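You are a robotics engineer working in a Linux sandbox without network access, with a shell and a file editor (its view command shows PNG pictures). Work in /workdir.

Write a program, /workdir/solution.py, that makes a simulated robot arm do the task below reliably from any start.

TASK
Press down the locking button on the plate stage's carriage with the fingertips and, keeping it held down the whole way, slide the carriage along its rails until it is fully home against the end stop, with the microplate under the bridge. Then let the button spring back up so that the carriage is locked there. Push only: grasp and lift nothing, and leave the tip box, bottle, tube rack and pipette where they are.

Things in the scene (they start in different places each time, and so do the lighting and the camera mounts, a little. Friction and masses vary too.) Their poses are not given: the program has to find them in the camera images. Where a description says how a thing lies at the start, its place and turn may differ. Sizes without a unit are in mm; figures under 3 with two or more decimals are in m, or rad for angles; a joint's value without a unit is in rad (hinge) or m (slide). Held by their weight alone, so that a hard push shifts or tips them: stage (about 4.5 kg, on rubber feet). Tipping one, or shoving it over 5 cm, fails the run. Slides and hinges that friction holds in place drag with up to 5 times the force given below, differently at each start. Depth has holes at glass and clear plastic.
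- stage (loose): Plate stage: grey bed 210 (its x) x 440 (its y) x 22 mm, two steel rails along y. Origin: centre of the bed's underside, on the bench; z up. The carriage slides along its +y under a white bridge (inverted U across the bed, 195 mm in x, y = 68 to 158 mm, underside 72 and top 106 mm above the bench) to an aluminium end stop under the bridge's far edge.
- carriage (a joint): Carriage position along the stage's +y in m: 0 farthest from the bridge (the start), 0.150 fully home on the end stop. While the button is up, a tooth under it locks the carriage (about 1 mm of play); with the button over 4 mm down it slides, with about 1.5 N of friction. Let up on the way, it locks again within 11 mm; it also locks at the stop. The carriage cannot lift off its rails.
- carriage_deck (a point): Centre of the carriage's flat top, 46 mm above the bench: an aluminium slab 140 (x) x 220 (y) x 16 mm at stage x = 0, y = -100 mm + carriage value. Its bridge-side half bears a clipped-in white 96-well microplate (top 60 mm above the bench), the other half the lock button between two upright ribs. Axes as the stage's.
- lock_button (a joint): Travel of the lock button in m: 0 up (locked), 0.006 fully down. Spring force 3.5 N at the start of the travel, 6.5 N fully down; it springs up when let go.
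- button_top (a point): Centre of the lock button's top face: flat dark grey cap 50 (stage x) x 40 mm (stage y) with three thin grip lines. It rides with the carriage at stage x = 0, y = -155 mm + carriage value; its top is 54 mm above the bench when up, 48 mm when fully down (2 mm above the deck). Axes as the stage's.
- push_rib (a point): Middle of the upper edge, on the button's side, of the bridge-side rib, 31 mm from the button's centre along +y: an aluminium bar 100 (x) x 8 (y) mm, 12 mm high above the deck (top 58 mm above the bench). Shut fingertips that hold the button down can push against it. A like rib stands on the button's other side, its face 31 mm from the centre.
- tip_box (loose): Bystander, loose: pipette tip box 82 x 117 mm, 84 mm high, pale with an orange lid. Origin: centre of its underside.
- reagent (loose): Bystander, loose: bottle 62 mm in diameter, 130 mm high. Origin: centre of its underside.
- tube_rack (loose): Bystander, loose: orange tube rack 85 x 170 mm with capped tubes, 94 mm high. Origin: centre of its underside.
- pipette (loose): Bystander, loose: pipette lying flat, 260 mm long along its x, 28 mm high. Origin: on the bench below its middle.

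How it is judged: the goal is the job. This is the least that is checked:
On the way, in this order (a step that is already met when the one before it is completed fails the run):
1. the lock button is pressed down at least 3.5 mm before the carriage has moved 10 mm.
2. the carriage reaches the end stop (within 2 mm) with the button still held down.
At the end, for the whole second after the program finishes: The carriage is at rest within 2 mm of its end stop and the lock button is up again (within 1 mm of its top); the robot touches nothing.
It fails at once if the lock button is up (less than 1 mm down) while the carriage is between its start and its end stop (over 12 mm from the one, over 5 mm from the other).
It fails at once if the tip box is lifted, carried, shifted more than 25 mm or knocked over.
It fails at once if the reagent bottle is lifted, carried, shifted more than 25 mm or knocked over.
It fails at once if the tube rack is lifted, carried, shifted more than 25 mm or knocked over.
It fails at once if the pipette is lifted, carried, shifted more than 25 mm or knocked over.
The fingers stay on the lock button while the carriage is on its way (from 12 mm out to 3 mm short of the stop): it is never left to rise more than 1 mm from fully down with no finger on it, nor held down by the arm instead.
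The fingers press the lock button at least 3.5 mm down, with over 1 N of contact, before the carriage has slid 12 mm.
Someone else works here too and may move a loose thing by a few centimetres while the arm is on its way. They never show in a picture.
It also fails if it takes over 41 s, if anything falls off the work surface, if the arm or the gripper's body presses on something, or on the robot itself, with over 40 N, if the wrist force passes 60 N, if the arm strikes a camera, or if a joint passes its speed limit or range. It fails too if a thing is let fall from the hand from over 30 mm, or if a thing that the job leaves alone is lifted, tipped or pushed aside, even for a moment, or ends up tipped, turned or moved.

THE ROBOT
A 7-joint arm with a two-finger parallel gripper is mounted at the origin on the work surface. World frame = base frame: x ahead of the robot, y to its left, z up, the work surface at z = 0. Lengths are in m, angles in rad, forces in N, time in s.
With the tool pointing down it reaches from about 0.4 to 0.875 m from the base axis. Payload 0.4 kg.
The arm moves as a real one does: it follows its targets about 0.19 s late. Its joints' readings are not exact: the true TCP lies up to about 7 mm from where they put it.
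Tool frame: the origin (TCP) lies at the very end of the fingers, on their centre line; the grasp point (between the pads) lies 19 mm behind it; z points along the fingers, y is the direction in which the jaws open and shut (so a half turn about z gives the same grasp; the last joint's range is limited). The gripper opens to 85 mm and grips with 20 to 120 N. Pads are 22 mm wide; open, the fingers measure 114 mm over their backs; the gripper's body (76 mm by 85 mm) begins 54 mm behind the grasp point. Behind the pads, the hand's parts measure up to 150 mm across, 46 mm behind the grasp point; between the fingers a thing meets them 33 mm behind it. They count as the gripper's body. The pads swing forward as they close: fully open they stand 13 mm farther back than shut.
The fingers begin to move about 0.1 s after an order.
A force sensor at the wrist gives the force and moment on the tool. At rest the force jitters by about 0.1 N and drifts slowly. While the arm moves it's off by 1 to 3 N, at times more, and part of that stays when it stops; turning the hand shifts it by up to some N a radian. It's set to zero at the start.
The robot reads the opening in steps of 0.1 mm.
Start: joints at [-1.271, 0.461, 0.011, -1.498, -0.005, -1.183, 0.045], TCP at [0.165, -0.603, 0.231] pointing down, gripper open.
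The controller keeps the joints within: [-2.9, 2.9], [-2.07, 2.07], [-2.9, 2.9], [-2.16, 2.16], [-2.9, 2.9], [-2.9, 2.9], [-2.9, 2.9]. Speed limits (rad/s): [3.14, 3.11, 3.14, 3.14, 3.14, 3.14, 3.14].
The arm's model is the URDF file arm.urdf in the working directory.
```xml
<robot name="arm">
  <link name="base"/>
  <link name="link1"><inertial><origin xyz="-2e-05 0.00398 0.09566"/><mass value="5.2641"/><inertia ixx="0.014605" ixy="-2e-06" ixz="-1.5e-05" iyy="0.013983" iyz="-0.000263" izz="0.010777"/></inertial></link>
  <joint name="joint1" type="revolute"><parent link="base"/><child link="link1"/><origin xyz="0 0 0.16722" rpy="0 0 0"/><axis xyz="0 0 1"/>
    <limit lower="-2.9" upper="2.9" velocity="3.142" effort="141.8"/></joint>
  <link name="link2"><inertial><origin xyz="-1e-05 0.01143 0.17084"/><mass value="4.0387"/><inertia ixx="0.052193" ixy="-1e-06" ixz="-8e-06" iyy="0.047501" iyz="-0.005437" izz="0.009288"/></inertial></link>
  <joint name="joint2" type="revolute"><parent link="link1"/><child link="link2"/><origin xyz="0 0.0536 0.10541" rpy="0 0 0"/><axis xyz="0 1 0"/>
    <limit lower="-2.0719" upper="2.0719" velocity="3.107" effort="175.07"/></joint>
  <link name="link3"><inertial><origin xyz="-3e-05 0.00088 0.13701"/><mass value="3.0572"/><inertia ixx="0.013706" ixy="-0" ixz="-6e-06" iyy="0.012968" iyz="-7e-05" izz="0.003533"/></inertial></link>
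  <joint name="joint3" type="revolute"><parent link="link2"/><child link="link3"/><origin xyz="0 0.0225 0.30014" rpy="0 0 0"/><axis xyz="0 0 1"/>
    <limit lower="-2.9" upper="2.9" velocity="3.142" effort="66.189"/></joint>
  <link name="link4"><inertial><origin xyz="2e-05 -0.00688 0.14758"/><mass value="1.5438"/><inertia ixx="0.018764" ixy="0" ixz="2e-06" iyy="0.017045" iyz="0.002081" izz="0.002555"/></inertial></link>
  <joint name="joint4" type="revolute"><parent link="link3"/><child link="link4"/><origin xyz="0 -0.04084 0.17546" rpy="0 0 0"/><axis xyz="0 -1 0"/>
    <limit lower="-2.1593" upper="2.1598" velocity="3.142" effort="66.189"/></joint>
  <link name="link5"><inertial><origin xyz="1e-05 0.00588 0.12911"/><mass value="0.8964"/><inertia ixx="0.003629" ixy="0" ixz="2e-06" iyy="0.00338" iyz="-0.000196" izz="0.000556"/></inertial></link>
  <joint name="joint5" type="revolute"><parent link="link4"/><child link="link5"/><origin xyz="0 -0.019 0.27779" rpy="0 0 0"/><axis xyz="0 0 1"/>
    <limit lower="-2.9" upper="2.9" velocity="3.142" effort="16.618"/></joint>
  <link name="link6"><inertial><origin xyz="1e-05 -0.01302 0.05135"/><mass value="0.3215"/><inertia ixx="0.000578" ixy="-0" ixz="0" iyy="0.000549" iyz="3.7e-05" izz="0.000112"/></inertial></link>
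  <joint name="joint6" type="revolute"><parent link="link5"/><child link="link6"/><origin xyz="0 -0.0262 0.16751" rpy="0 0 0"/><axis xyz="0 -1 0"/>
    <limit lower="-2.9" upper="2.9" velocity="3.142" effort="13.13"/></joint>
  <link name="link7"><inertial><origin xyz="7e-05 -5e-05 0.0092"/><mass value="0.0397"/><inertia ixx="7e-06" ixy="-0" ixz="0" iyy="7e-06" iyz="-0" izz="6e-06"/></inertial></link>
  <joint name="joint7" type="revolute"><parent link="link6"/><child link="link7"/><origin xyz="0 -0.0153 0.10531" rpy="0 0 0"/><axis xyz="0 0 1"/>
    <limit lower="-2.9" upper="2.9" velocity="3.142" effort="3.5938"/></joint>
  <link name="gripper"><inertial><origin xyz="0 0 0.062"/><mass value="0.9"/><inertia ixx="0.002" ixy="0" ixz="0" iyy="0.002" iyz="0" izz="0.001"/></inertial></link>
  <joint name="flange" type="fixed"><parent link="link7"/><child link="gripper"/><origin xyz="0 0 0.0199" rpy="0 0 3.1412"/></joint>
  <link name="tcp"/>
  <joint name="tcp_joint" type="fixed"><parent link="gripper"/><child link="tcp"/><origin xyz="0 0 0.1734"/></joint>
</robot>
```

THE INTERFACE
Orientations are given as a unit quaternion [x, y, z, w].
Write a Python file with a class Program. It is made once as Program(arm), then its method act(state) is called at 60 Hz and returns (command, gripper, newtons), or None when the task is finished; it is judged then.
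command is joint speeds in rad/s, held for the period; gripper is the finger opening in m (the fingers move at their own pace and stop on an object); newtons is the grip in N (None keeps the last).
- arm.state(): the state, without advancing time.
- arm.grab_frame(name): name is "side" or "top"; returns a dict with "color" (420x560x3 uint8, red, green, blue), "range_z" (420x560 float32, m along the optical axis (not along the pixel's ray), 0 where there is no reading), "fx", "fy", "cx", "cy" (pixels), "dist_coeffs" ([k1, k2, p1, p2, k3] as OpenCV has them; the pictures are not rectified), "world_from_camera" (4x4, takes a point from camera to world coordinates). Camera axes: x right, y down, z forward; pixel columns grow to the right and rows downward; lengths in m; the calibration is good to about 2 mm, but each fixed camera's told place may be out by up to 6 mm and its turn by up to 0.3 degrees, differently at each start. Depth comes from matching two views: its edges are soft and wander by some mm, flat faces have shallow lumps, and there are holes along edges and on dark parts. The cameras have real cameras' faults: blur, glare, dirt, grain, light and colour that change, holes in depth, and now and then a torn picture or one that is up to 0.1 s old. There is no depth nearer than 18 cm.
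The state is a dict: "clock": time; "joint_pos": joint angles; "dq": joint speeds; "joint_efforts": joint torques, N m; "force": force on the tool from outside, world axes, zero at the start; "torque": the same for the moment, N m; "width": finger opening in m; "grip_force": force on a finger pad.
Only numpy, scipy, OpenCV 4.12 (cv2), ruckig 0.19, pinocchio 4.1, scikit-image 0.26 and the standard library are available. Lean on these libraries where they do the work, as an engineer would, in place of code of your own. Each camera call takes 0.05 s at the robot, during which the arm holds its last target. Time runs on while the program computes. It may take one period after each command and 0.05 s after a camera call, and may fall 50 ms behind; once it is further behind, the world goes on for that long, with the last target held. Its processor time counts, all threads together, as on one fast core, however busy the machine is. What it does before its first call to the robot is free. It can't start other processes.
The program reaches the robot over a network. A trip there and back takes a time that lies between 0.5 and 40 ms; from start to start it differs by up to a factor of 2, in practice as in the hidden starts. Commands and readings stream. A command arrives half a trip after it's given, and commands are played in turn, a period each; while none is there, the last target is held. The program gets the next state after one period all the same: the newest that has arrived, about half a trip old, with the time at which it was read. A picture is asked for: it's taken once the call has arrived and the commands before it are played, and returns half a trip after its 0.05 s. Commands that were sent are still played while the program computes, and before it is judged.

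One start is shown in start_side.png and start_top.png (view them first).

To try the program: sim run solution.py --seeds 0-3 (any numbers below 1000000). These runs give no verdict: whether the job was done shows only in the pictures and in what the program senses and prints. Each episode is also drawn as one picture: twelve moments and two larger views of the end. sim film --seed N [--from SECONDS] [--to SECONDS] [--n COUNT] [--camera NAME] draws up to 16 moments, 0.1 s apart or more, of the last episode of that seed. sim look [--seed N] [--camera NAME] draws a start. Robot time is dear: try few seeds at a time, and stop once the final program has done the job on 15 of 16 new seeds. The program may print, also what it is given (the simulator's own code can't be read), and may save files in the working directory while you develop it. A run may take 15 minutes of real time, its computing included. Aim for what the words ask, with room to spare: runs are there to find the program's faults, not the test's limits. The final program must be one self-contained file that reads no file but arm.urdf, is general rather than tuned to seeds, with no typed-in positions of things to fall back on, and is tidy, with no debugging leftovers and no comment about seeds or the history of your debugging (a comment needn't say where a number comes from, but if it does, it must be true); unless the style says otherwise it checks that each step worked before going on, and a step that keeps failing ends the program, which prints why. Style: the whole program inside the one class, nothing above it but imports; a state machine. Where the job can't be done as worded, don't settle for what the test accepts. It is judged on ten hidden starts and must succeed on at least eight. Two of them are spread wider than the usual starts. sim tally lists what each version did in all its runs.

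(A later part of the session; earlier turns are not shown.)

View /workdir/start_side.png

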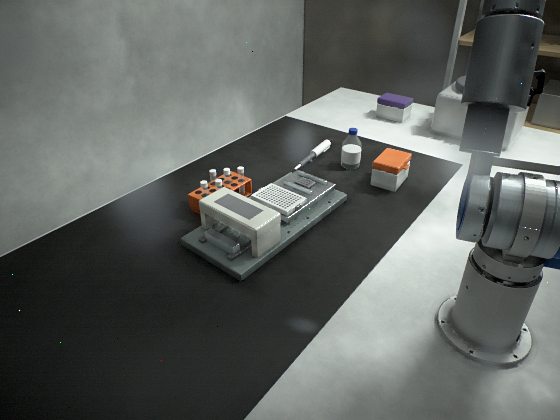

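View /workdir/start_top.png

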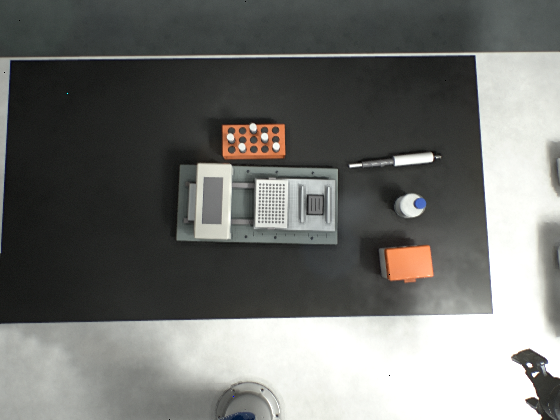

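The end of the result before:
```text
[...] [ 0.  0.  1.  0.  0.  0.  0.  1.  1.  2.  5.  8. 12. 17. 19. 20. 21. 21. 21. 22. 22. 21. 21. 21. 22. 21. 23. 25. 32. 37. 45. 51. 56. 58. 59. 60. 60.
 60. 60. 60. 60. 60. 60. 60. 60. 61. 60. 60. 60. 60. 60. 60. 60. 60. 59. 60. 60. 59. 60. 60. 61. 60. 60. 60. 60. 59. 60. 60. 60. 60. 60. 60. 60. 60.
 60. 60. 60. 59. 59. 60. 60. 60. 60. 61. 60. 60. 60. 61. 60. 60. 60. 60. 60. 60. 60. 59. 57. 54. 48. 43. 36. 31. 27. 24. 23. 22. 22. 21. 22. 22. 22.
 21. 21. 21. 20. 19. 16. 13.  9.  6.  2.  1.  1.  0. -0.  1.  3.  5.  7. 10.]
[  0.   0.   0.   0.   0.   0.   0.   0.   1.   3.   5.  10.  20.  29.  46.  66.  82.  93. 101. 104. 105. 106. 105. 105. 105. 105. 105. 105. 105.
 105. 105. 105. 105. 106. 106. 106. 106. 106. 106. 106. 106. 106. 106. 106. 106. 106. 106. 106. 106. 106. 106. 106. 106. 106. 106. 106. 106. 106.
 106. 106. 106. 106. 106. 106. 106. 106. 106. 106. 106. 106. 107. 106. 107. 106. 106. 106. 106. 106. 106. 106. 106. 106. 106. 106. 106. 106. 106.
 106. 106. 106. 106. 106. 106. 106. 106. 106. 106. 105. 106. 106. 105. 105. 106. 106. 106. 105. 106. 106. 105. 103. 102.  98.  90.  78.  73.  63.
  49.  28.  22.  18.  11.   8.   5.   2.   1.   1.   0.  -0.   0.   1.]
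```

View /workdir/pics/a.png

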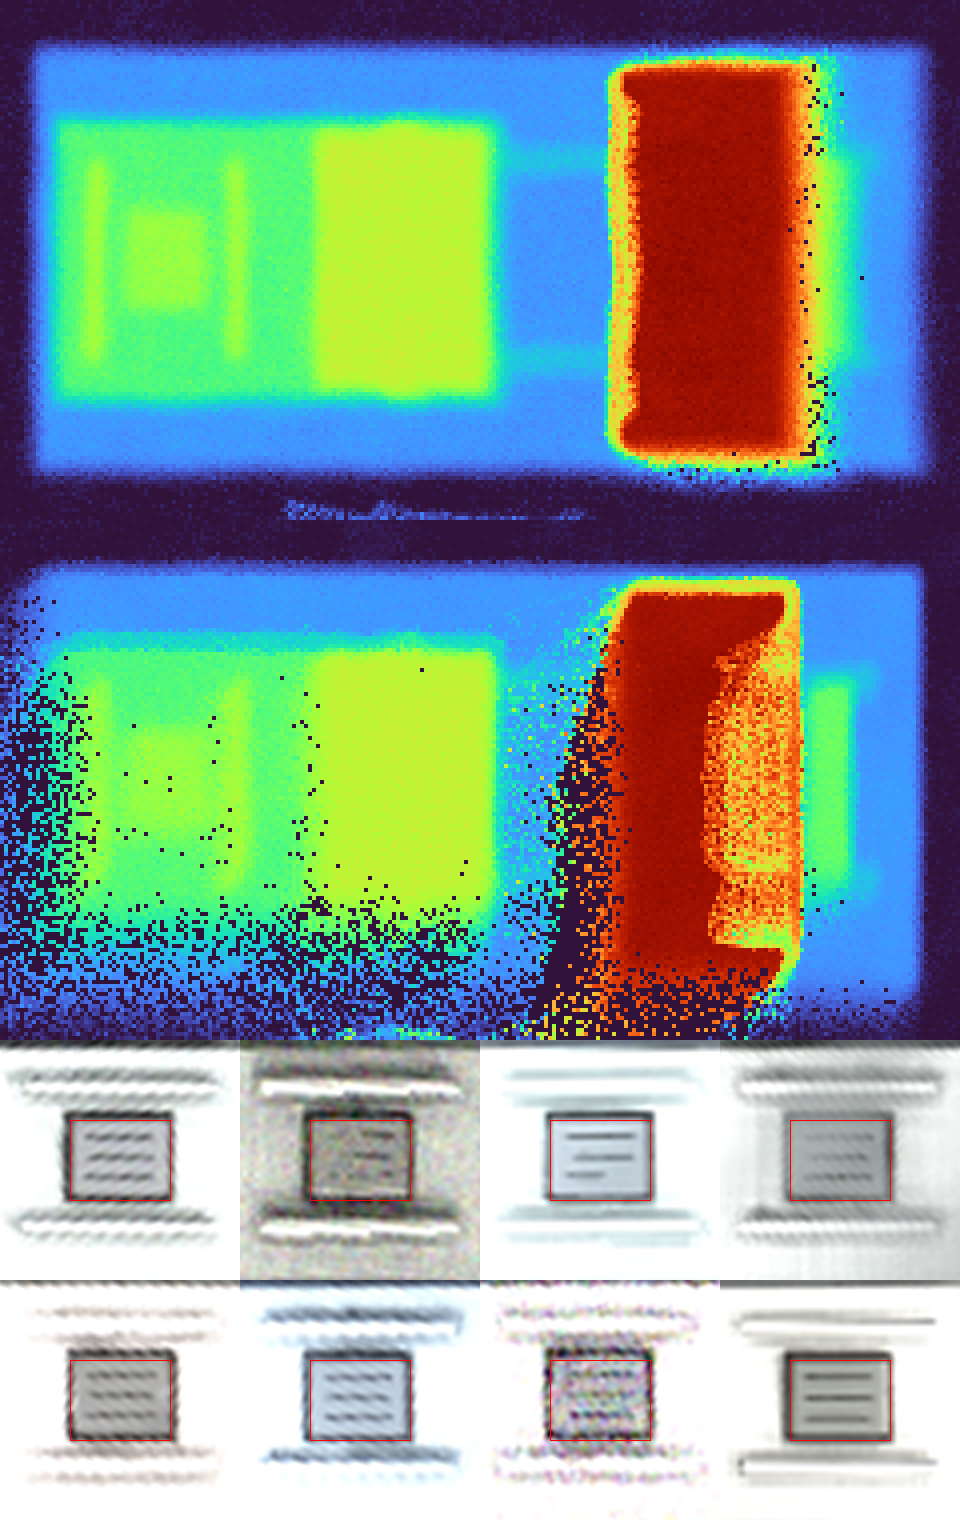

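```bash
cd /workdir; cat > dev/kin.py <<'E'
import pinocchio as pin,numpy as np
np.set_printoptions(precision=3,suppress=True)
m=pin.buildModelFromUrdf('arm.urdf');d=m.createData();f=m.getFrameId('tcp')
q=np.array([-1.271,0.461,0.011,-1.498,-0.005,-1.183,0.045])
pin.framesForwardKinematics(m,d,q);print(d.oMf[f])
for q4 in(-2.16,-2.1,-2.05):
  for q2 in np.arange(0,.7,.1):
    q=np.array([0,q2,0,q4,0,-(np.pi-q2+q4),0]);pin.framesForwardKinematics(m,d,q);print(q4,round(q2,1),d.oMf[f].translation,d.oMf[f].rotation[:,2],d.oMf[f].rotation[:,0])
E
python3 dev/kin.py
```

```text
  R =
    0.263775    -0.964584  0.000136456
   -0.964584    -0.263775  0.000441439
-0.000389811 -0.000248064           -1
  p =  0.165115 -0.602796  0.231122

-2.16 0.0 [ 0.37  -0.025  0.202] [ 0.  0. -1.] [1. 0. 0.]
-2.16 0.1 [ 0.391 -0.025  0.164] [ 0.  0. -1.] [1. 0. 0.]
-2.16 0.2 [ 0.408 -0.025  0.124] [ 0.  0. -1.] [1. 0. 0.]
-2.16 0.3 [ 0.421 -0.025  0.083] [ 0.  0. -1.] [1. 0. 0.]
-2.16 0.4 [ 0.43  -0.025  0.04 ] [ 0.  0. -1.] [1. 0. 0.]
-2.16 0.5 [ 0.434 -0.025 -0.003] [ 0.  0. -1.] [1. 0. 0.]
-2.16 0.6 [ 0.434 -0.025 -0.047] [ 0.  0. -1.] [1. 0. 0.]
-2.1 0.0 [ 0.384 -0.025  0.225] [ 0.  0. -1.] [1. 0. 0.]
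-2.1 0.1 [ 0.408 -0.025  0.185] [ 0.  0. -1.] [1. 0. 0.]
-2.1 0.2 [ 0.427 -0.025  0.143] [ 0.  0. -1.] [1. 0. 0.]
-2.1 0.3 [ 0.441 -0.025  0.1  ] [-0.  0. -1.] [ 1.  0. -0.]
-2.1 0.4 [ 0.452 -0.025  0.055] [ 0.  0. -1.] [1. 0. 0.]
-2.1 0.5 [ 0.458 -0.025  0.01 ] [ 0.  0. -1.] [1. 0. 0.]
-2.1 0.6 [ 0.459 -0.025 -0.036] [ 0.  0. -1.] [1. 0. 0.]
-2.05 0.0 [ 0.395 -0.025  0.244] [ 0.  0. -1.] [1. 0. 0.]
-2.05 0.1 [ 0.42  -0.025  0.204] [ 0.  0. -1.] [1. 0. 0.]
-2.05 0.2 [ 0.441 -0.025  0.16 ] [ 0.  0. -1.] [1. 0. 0.]
-2.05 0.3 [ 0.457 -0.025  0.115] [-0.  0. -1.] [ 1.  0. -0.]
-2.05 0.4 [ 0.469 -0.025  0.069] [ 0.  0. -1.] [1. 0. 0.]
-2.05 0.5 [ 0.476 -0.025  0.022] [ 0.  0. -1.] [1. 0. 0.]
-2.05 0.6 [ 0.479 -0.025 -0.026] [ 0.  0. -1.] [1. 0. 0.]
```

```bash
cd /workdir; cat > solution.py <<'E'
from collections import deque

import cv2
import numpy as np
import pinocchio as pin
from ruckig import InputParameter, Ruckig, Synchronization, Trajectory
from scipy.optimize import least_squares
from scipy.spatial.transform import Rotation


class Program:
    """Holds the plate stage's lock button down and slides the carriage home.

    locate -> approach -> touch -> press -> confirm -> slide -> ease -> release -> verify

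    The cameras find the stage; the wrist force guides everything done in contact.
    Each state is a method that is called once a period. It advances the joint target
    and, when it is through, names the next state. Units are m, rad, N and s.
    """

    DT = 1 / 60
    CAMERAS = ("top", "side")

    # The stage, in its own frame. A box is (half width in x, y from, y to, z from, z to).
    BED = (0.105, -0.220, 0.220, -0.050, 0.022)
    DECK = (0.070, -0.210, 0.010, -0.050, 0.046)
    PLATE = (0.064, -0.083, 0.003, -0.050, 0.060)
    BRIDGE = (0.0975, 0.068, 0.158, 0.072, 0.106)
    BUTTON_Y = -0.155
    BUTTON_TOP = 0.054
    STROKE = 0.150

    # Search for the stage in a height map of the bench.
    MAP_CORNER = np.array([0.05, -0.70])
    MAP_SHAPE = (110, 140)
    MAP_CELL = 0.010
    HEIGHT_BANDS = (-0.012, 0.011, 0.035, 0.075, 0.095, 0.118)

    # The hand.
    TRAVEL_HEIGHT = 0.210
    HOVER_HEIGHT = 0.078
    UPRIGHT_REACH = 0.445
    WRIST_LENGTH = 0.299
    GRIP = 40.0

    # Forces in contact.
    TOUCH_FORCE = 2.5
    BOTTOM_FORCE = 9.0
    HOLD_FORCE = 12.0
    STOP_FORCE = 14.0
    SEAT_FORCE = 4.0
    ABORT_FORCE = 35.0

    MAX_TRIES = 3

    def __init__(self, arm):
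        self.arm = arm
        self.model = pin.buildModelFromUrdf("arm.urdf")
        self.data = self.model.createData()
        self.tcp_frame = self.model.getFrameId("tcp")
        self.templates = self._make_templates()
        self.levelling = {}
        self.camera_offset = {}
        self.stage = None
        self.tries = {}
        self.forces = deque(maxlen=4)
        self.force_zero = np.zeros(3)
        self.q = np.array(arm.state()["joint_pos"])
        self.now = 0.0
        self._enter(self._locate)

    def act(self, state):
        self.now = state["clock"]
        self.sensed = state
        self.tcp = self._pose(state["joint_pos"]).translation
        self.forces.append(np.array(state["force"]))
        previous = self.q.copy()
        self.state()
        if self.state is None:
            return None
        return (self.q - previous) / self.DT, 0.0, self.GRIP

    # ---------------------------------------------------------------- transitions

    def _enter(self, state):
        self.state = state
        self.entered = self.now
        self.held_since = None

    def _elapsed(self):
        return self.now - self.entered

    def _held(self, condition, seconds):
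        """Whether the condition has been true, without a break, for so long."""
        if not condition:
            self.held_since = None
            return False
        if self.held_since is None:
            self.held_since = self.now
        return self.now - self.held_since >= seconds

    def _may_retry(self, reason, tries=MAX_TRIES):
        """Counts a failure of the present state; False once it has failed too often."""
        name = self.state.__name__.lstrip("_")
        self.tries[name] = self.tries.get(name, 0) + 1
        again = self.tries[name] < tries
        print(f"{name}: {reason}; {'trying again' if again else 'giving up'}")
        return again

    def _lift_and_retry(self, reason):
        self._lift(self._locate if self._may_retry(reason) else None)

    def _lift(self, then):
        self._move(self._raised(self.TRAVEL_HEIGHT), then)

    # --------------------------------------------------------------------- states

    def _locate(self):
        """Finds the stage and sets off for a point high above the button."""
        self.stage = self._find_stage()
        if self.stage is None:
            if not self._may_retry("the stage is not to be seen"):
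                self._enter(None)
            return
        self._move(self._over_button(self.TRAVEL_HEIGHT), self._approach)

    def _approach(self):
        """Looks again, as the stage may have been moved, and lines up just over the button."""
        stage = self._find_stage()
        if stage is None:
            self._lift_and_retry("the stage is lost from sight")
            return
        shift = self._shift(stage)
        self.stage = stage
        if self.tcp[2] > self.HOVER_HEIGHT + 0.01:
            self._move(self._over_button(self.HOVER_HEIGHT), self._approach)
        elif shift > 0.005:
            if self._may_retry(f"the stage has moved {shift * 1e3:.0f} mm", tries=5):
                self._move(self._over_button(self.HOVER_HEIGHT), self._approach)
            else:
                self._lift(None)
        elif self.sensed["width"] > 0.003:
            self._lift_and_retry("the fingers have not shut")
        else:
            self.force_zero = np.mean(self.forces, axis=0)
            self.target = self._pose(self.q)
            self.velocity = np.zeros(3)
            self._enter(self._touch)

    def _touch(self):
        """Descends until the fingertips meet something."""
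        self._servo([0.0, 0.0, -0.008])
        if self._force()[2] > self.TOUCH_FORCE:
            self.touch_height = self.tcp[2]
            self._enter(self._press)
        elif self.tcp[2] < self.BUTTON_TOP - 0.016:
            self._lift_and_retry("nothing is under the fingers")

    def _press(self):
        """Presses the button to the bottom; its travel tells it from the deck and the ribs."""
        self._servo([0.0, 0.0, self._hold_speed()])
        if self._held(self._force()[2] > self.BOTTOM_FORCE, 0.4):
            travel = self.touch_height - self.tcp[2]
            print(f"press: {travel * 1e3:.1f} mm of travel")
            if travel > 0.004:
                self._enter(self._confirm)
            else:
                self._lift_and_retry("what was pressed did not give like the button")
        elif self._elapsed() > 6.0:
            self._lift_and_retry("the button does not bottom out")

    def _confirm(self):
        """Checks that the rails still lie where the slide is about to go."""
        stage = self._find_stage()
        if stage is None or self._shift(stage) > 0.008:
            self._lift_and_retry("the stage is not where it was")
            return
        self.slide_start = self.tcp.copy()
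        self._enter(self._slide)

    def _slide(self):
        """Pushes along the rails, with the button held down, until the stop pushes back."""
        side, along, _ = self._force()
        travel = self._travel()
        cruise = np.interp(travel, [self.STROKE - 0.025, self.STROKE - 0.008], [0.035, 0.006])
        speed = cruise * np.clip((self.STOP_FORCE + 2.0 + along) / 6.0, -0.5, 1.0)
        give = 0.0003 * (side - np.clip(side, -2.0, 2.0))
        self._servo([give, speed, self._hold_speed()])
        if self._held(-along > self.STOP_FORCE, 0.3):
            print(f"slide: stopped after {travel * 1e3:.1f} mm")
            self._enter(self._ease)
        elif travel > self.STROKE + 0.040 or self._elapsed() > 16:
            print("no stop")
            self._lift(None)

    def _ease(self):
        """Takes most of the push off, so that the rising fingers do not drag on the rib."""
        excess = -self._force()[1] - self.SEAT_FORCE
        self._servo([0.0, -np.clip(0.0003 * excess, 0.0, 0.003), self._hold_speed()])
        if excess < 1.5 or self._elapsed() > 2.0:
            self.bottom_height = self.tcp[2]
            self._enter(self._release)

    def _release(self):
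        """Rises slowly while the button follows the fingertips up."""
        self._servo([0.0, 0.0, 0.006])
        if self.tcp[2] > self.bottom_height + 0.013:
            self._lift(self._verify)

    def _verify(self):
        """Checks from above that the carriage has stayed home."""
        carriage = self._find_carriage()
        print(f"verify: carriage at {carriage * 1e3:.1f} mm")
        self._enter(None)

    def _moving(self):
        """Plays a joint move and waits for the arm to catch up."""
        self.path_time += self.DT
        self.q = np.array(self.path.at_time(min(self.path_time, self.path.duration))[0])
        settled = np.abs(self.sensed["dq"]).max() < 0.01
        late = self.path_time - self.path.duration
        if late > 1.5 or (late > 0.3 and settled):
            self._enter(self.after_move)

    # --------------------------------------------------------------------- motion

    def _pose(self, q):
        pin.framesForwardKinematics(self.model, self.data, np.asarray(q))
        return self.data.oMf[self.tcp_frame].copy()

    def _solve(self, goal, q, steps):
        """Inverse kinematics by damped Newton steps; joint 3 stays put, which keeps the elbow up."""
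        q = q.copy()
        free = [0, 1, 3, 4, 5, 6]
        for _ in range(steps):
            error = pin.log6(self._pose(q).actInv(goal)).vector
            jac = pin.computeFrameJacobian(self.model, self.data, q, self.tcp_frame)[:, free]
            step = jac.T @ np.linalg.solve(jac @ jac.T + 1e-6 * np.eye(6), error)
            q[free] += step / max(1.0, np.abs(step).max() / 0.2)
            q = np.clip(q, self.model.lowerPositionLimit + 0.015, self.model.upperPositionLimit - 0.015)
        return q

    def _over_button(self, height):
        """Joint angles that put the fingertips over the button, the jaws across the rails.

        Close to the base the hand leans, so that the elbow stays short of its limit.
        """
        axes = self._axes(self.stage)
        button = self._button(self.stage)
        track = button + np.outer(np.linspace(0.0, self.STROKE, 6), axes[:2, 1])
        nearest = track[np.argmin(np.linalg.norm(track, axis=1))]
        reach = np.linalg.norm(nearest)
        lean = np.arcsin(np.clip((self.UPRIGHT_REACH - reach) / self.WRIST_LENGTH, 0.0, 0.3))
        tilt = Rotation.from_rotvec(lean / reach * np.array([-nearest[1], nearest[0], 0.0]))
        guess = self.q.copy()
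        guess[0] = np.arctan2(button[1], button[0])
        along = axes[:, 1] * np.copysign(1.0, axes[:, 1] @ self._pose(guess).rotation[:, 0])
        down = np.array([0.0, 0.0, -1.0])
        rotation = tilt.as_matrix() @ np.column_stack([along, np.cross(down, along), down])
        return self._solve(pin.SE3(rotation, np.append(button, height)), guess, 40)

    def _raised(self, height):
        goal = self._pose(self.q)
        goal.translation[2] = height
        return self._solve(goal, self.q, 20)

    def _move(self, goal, then):
        request = InputParameter(7)
        request.current_position = self.q
        request.target_position = goal
        request.max_velocity = [0.9] * 6 + [1.3]
        request.max_acceleration = [1.8] * 6 + [2.6]
        request.max_jerk = [8.0] * 6 + [12.0]
        request.synchronization = Synchronization.Phase
        self.path = Trajectory(7)
        Ruckig(7).calculate(request, self.path)
        self.path_time = 0.0
        self.after_move = then
        self._enter(self._moving)

    def _servo(self, velocity):
        """Moves the fingertips for one period at a velocity given in the stage's axes."""
        self.velocity += np.clip(velocity - self.velocity, -0.12 * self.DT, 0.12 * self.DT)
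        self.target.translation += self._axes(self.stage) @ self.velocity * self.DT
        self.q = self._solve(self.target, self.q, 2)

    def _force(self):
        """The force on the fingertips, in the stage's axes."""
        return (np.mean(self.forces, axis=0) - self.force_zero) @ self._axes(self.stage)

    def _hold_speed(self):
        """The vertical speed that brings the press on the button to HOLD_FORCE."""
        return np.clip(0.0003 * (self._force()[2] - self.HOLD_FORCE), -0.004, 0.004)

    def _travel(self):
        return (self.tcp - self.slide_start) @ self._axes(self.stage)[:, 1]

    # --------------------------------------------------------------------- vision

    @staticmethod
    def _axes(stage):
        """The axes, as columns, of a stage that stands at (x, y, yaw)."""
        cos, sin = np.cos(stage[2]), np.sin(stage[2])
        return np.array([[cos, -sin, 0.0], [sin, cos, 0.0], [0.0, 0.0, 1.0]])

    def _local(self, points, stage):
        return (points - [stage[0], stage[1], 0.0]) @ self._axes(stage)

    def _button(self, stage):
        return stage[:2] + self.BUTTON_Y * self._axes(stage)[:2, 1]

    def _shift(self, stage):
        """How far either end of the button's track is from where it was last seen."""
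        return max(np.linalg.norm(self._button(stage) - self._button(self.stage)),
                   np.linalg.norm(stage[:2] - self.stage[:2]))

    def _cloud(self, camera):
        """Fresh depth points on and just over the bench, in the world frame."""
        frame = self.arm.grab_frame(camera)
        rows, cols = np.nonzero(frame["range_z"] > 0)
        rays = np.column_stack([(cols - frame["cx"]) / frame["fx"], (rows - frame["cy"]) / frame["fy"]])
        if np.any(frame["dist_coeffs"]):
            rays = cv2.undistortPoints(rays[:, None], np.eye(3), np.asarray(frame["dist_coeffs"]))[:, 0]
        depth = frame["range_z"][rows, cols, None]
        points = np.hstack([rays * depth, depth])
        if camera not in self.levelling:
            self.levelling[camera] = self._level(points, np.asarray(frame["world_from_camera"]))
        rotation, origin = self.levelling[camera]
        points = points @ rotation.T + origin
        cells = (points[:, :2] - self.MAP_CORNER) / self.MAP_CELL
        keep = (cells >= 0).all(axis=1) & (cells < self.MAP_SHAPE).all(axis=1)
        return points[keep & (points[:, 2] > self.HEIGHT_BANDS[0]) & (points[:, 2] < self.HEIGHT_BANDS[-1])]

    @staticmethod
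    def _level(points, mount):
        """Corrects a camera's told tilt and height so that the bench lies at z = 0."""
        rotation, origin = mount[:3, :3], mount[:3, 3]
        world = points[::7] @ rotation.T + origin
        world = world[(world[:, 0] > 0.2) & (world[:, 0] < 0.95) & (np.abs(world[:, 1]) < 0.55)]
        design = np.column_stack([world[:, :2], np.ones(len(world))])
        plane = np.zeros(3)
        for tolerance in (0.020, 0.012, 0.008, 0.006):
            bench = np.abs(world[:, 2] - design @ plane) < tolerance
            plane = np.linalg.lstsq(design[bench], world[bench, 2], rcond=None)[0]
        tilt = Rotation.from_rotvec([-plane[1], plane[0], 0.0]).as_matrix()
        height = -np.median((world[bench] - origin) @ tilt[2])
        return tilt @ rotation, np.array([origin[0], origin[1], height])

    def _bands(self, heights):
        """One channel each for the heights of the bench, the bed, the carriage and the bridge."""
        band = np.digitize(heights, self.HEIGHT_BANDS)
        return np.dstack([band == k for k in (1, 2, 3, 5)]).astype(np.float32)

    def _make_templates(self):
        """Height-band pictures of the stage and a rim of bench, every 5 degrees of yaw."""
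        span = np.arange(-27, 28) * self.MAP_CELL
        grid = np.dstack(np.meshgrid(span, span, [0.0], indexing="ij"))
        templates = []
        for yaw in np.radians(np.arange(-180, 180, 5)):
            x, y, _ = np.moveaxis(self._local(grid, (0.0, 0.0, yaw)), 2, 0)
            heights = np.where((np.abs(x) < 0.130) & (np.abs(y) < 0.245), 0.0, -1.0)
            for half, y0, y1, _, top in (self.BED, self.DECK, self.BRIDGE):
                heights[(np.abs(x) < half) & (y > y0) & (y < y1)] = top
            templates.append((yaw, self._bands(heights)))
        return templates

    def _search(self, points):
        """The stage's rough pose: the template that best matches the height map."""
        heights = np.full(self.MAP_SHAPE, -1.0)
        cells = ((points[:, :2] - self.MAP_CORNER) / self.MAP_CELL).astype(int)
        np.maximum.at(heights, tuple(cells.T), points[:, 2])
        bands = self._bands(heights)
        best, pose = -1.0, None
        for yaw, template in self.templates:
            _, score, _, (col, row) = cv2.minMaxLoc(cv2.matchTemplate(bands, template, cv2.TM_CCORR))
            if score > best:
                centre = self.MAP_CORNER + (np.array([row, col]) + len(template) / 2) * self.MAP_CELL
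                best, pose = score, np.append(centre, yaw)
        return pose

    def _distance(self, local, carriage=0.0):
        """Signed distance from points in the stage's frame to the stage and the bench."""
        distance = local[:, 2]
        for box, slid in ((self.BED, 0.0), (self.BRIDGE, 0.0), (self.DECK, carriage), (self.PLATE, carriage)):
            half, y0, y1, z0, z1 = box
            beyond = np.stack([np.abs(local[:, 0]) - half,
                               np.abs(local[:, 1] - slid - (y0 + y1) / 2) - (y1 - y0) / 2,
                               np.abs(local[:, 2] - (z0 + z1) / 2) - (z1 - z0) / 2])
            outside = np.linalg.norm(np.maximum(beyond, 0.0), axis=0)
            distance = np.minimum(distance, outside + np.minimum(beyond.max(axis=0), 0.0))
        return distance

    def _near(self, points, stage, margin):
        local = self._local(points, stage)
        return points[(np.abs(local[:, 0]) < self.BED[0] + margin) & (np.abs(local[:, 1]) < self.BED[2] + margin)]

    def _fit(self, points, stage, carriage=0.0):
        """Refines the stage's pose against depth points."""
        for scale, stride in ((0.010, 5), (0.003, 1)):
            near = self._near(points, stage, 0.020)[::stride]
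            stage = least_squares(lambda pose: self._distance(self._local(near, pose), carriage), stage,
                                  loss="cauchy", f_scale=scale, x_scale=[1, 1, 5], ftol=1e-5, max_nfev=25).x
        return stage

    def _matches(self, points, stage):
        """Whether enough of the stage is seen, and seen where the model has it."""
        local = self._local(self._near(points, stage, 0.0), stage)
        on_model = np.abs(self._distance(local)) < 0.007
        on_bridge = on_model & (local[:, 2] > self.BRIDGE[3])
        print("   match", len(local), on_model.mean().round(2), on_bridge.sum())
        return len(local) > 3000 and on_model.mean() > 0.7 and on_bridge.sum() > 500

    def _find_stage(self):
        """The stage's pose (x, y, yaw) from both cameras, or None if it is not seen.

        The first sighting, with the arm out of the way, aligns each camera with the mean of the two.
        """
        clouds = {camera: self._cloud(camera) for camera in self.CAMERAS}
        stage = self._search(np.vstack(list(clouds.values())))
        offsets = self.camera_offset
        if not offsets:
            poses = {camera: self._fit(cloud, stage) for camera, cloud in clouds.items()}
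            stage = np.mean(list(poses.values()), axis=0)
            offsets = {camera: np.append((stage - pose)[:2], 0.0) for camera, pose in poses.items()}
        points = np.vstack([cloud + offsets[camera] for camera, cloud in clouds.items()])
        stage = self._fit(points, stage)
        print("   stage", round(self.now, 2), (stage * [1e3, 1e3, 57.3]).round(1))
        if not self._matches(points, stage):
            return None
        self.camera_offset = offsets
        return stage

    def _find_carriage(self):
        """The carriage's position along the rails, from both cameras."""
        points = np.vstack([self._cloud(camera) + self.camera_offset[camera] for camera in self.CAMERAS])
        stage = self._fit(points, self.stage, self.STROKE)
        print("   stage", round(self.now, 2), (stage * [1e3, 1e3, 57.3]).round(1))
        local = self._local(self._near(points, stage, 0.0), stage)
        local = local[np.abs(local[:, 0]) < self.PLATE[0]]
        values = np.arange(0.0, self.STROKE + 0.020, 0.001)
        costs = [np.log1p((self._distance(local, value) / 0.003) ** 2).sum() for value in values]
        return values[np.argmin(costs)]
E
cat > dev/logger.txt <<'E'

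import pickle, time
_Base = Program
class _Arm:
    def __init__(s,a): s.a=a; s.frames=[]
    def state(s): return s.a.state()
    def grab_frame(s,n):
        f=s.a.grab_frame(n); s.frames.append((n,f)); return f
class Program(_Base):
    def __init__(s, arm):
        super().__init__(_Arm(arm)); s.log=[]
    def act(s, st):
        name=s.state.__name__
        r=super().act(st)
        ok=s.stage is not None
        s.log.append(dict(st=st,name=name,tcp=s.tcp.copy(),tgt=s._pose(s.q).translation.copy(),q=s.q.copy(),F=s._force() if ok else np.zeros(3),stage=s.stage))
        if r is None or (s.now>39 and not hasattr(s,'saved')):
            s.saved=1
            fn=f"/workdir/data/run_{time.time():.3f}.pkl"; pickle.dump((s.log,s.arm.frames),open(fn,"wb")); print(fn)
        return r
E
cat > dev/offline.py <<'E'
import sys,pickle,glob,time,numpy as np
sys.path.insert(0,'.')
from solution import Program
class A:
    def __init__(s,fn): s.st,fr=pickle.load(open(fn,'rb')); s.fr=dict(fr)
    def state(s): return s.st
    def grab_frame(s,n): return s.fr[n]
for fn in sorted(glob.glob('data/cap*')):
    a=A(fn);p=Program(a);t=time.process_time();p.act(a.st);t1=time.process_time();p._find_stage();t2=time.process_time()
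    q=p._over_button(.048);print('%.2f %.2f'%(t1-t,t2-t1),q.round(2),p._pose(q).translation.round(4),p._button(p.stage).round(4),p.path.duration, p._find_carriage())
    zs=[p._pose(p.path.at_time(t)[0]).translation[2] for t in np.linspace(0,p.path.duration,30)];print('  zmin',min(zs))
E
OMP_NUM_THREADS=1 python3 dev/offline.py
```

```text
   stage 0.0 [454.8 126.5  18.3]
   match 25033 0.88 6503
   stage 0.0 [454.8 126.5  18.3]
   match 25035 0.88 6504
   stage 0.0 [454.8 126.2  18.2]
0.47 0.34 [-0.    0.49  0.01 -1.98 -0.01 -0.68  1.27] [ 0.5033 -0.0207  0.048 ] [ 0.5033 -0.0207] 2.135961184602938 0.002
  zmin 0.20999999999999988
   stage 0.0 [ 5.833e+02  2.000e-01 -3.900e+00]
   match 20500 0.89 4787
   stage 0.0 [ 5.833e+02  2.000e-01 -3.900e+00]
   match 20504 0.89 4787
   stage 0.0 [ 5.833e+02 -3.000e-01 -3.900e+00]
0.44 0.33 [-0.23  0.62  0.01 -1.73 -0.01 -0.79  1.43] [ 0.5728 -0.1545  0.048 ] [ 0.5728 -0.1545] 1.8819350374160975 0.001
  zmin 0.20999999999999988
   stage 0.0 [ 5.459e+02  7.580e+01 -3.000e-01]
   match 22374 0.9 5359
   stage 0.0 [ 5.459e+02  7.580e+01 -3.000e-01]
   match 22379 0.9 5359
   stage 0.0 [ 5.459e+02  7.530e+01 -4.000e-01]
0.41 0.32 [-0.11  0.55  0.01 -1.85 -0.01 -0.74  1.49] [ 0.5452 -0.0792  0.048 ] [ 0.5452 -0.0792] 2.0173977183624103 0.002
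  zmin 0.20999999999999977
   stage 0.0 [582.7  76.  -25.2]
   match 22623 0.91 4968
   stage 0.0 [582.7  76.  -25.2]
   match 22623 0.91 4968
   stage 0.0 [582.3  75.2 -25.2]
0.42 0.32 [-0.08  0.51  0.01 -1.93 -0.01 -0.7  -1.2 ] [ 0.5168 -0.0642  0.048 ] [ 0.5168 -0.0642] 2.0427088802256668 0.001
  zmin 0.20999999999999988
   stage 0.0 [483.   70.6 -18.2]
   match 24062 0.9 5549
   stage 0.0 [483.   70.6 -18.2]
   match 24062 0.9 5549
   stage 0.0 [482.7  69.8 -18.3]
0.57 0.43 [-0.13  0.4   0.01 -2.12 -0.01 -0.63 -1.36] [ 0.4346 -0.0766  0.048 ] [ 0.4346 -0.0766] 1.9943154143355981 0.002
  zmin 0.21000000000000002
   stage 0.0 [601.9 193.8 -15.4]
   match 23721 0.9 5481
   stage 0.0 [601.9 193.8 -15.4]
   match 23721 0.9 5481
   stage 0.0 [601.7 193.  -15.4]
0.43 0.40 [ 0.11  0.57  0.01 -1.82 -0.01 -0.75 -1.17] [0.5608 0.0443 0.048 ] [0.5608 0.0443] 2.2643562727711664 0.002
  zmin 0.21000000000000033
   stage 0.0 [598.7  81.3 -23.3]
   match 21934 0.89 4922
   stage 0.0 [598.7  81.3 -23.3]
   match 21934 0.89 4922
   stage 0.0 [598.6  80.9 -23.3]
0.44 0.34 [-0.08  0.54  0.01 -1.88 -0.01 -0.72 -1.22] [ 0.5374 -0.0611  0.048 ] [ 0.5374 -0.0611] 2.05265287577034 0.0
  zmin 0.21
   stage 0.0 [534.7 199.4   3.1]
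   match 25855 0.9 6350
   stage 0.0 [534.7 199.4   3.1]
   match 25853 0.9 6350
   stage 0.0 [535.  199.    3.1]
0.40 0.32 [ 0.12  0.55  0.01 -1.87 -0.01 -0.73  1.65] [0.543  0.0446 0.048 ] [0.543  0.0446] 2.2692851650118744 0.001
  zmin 0.21000000000000024
```

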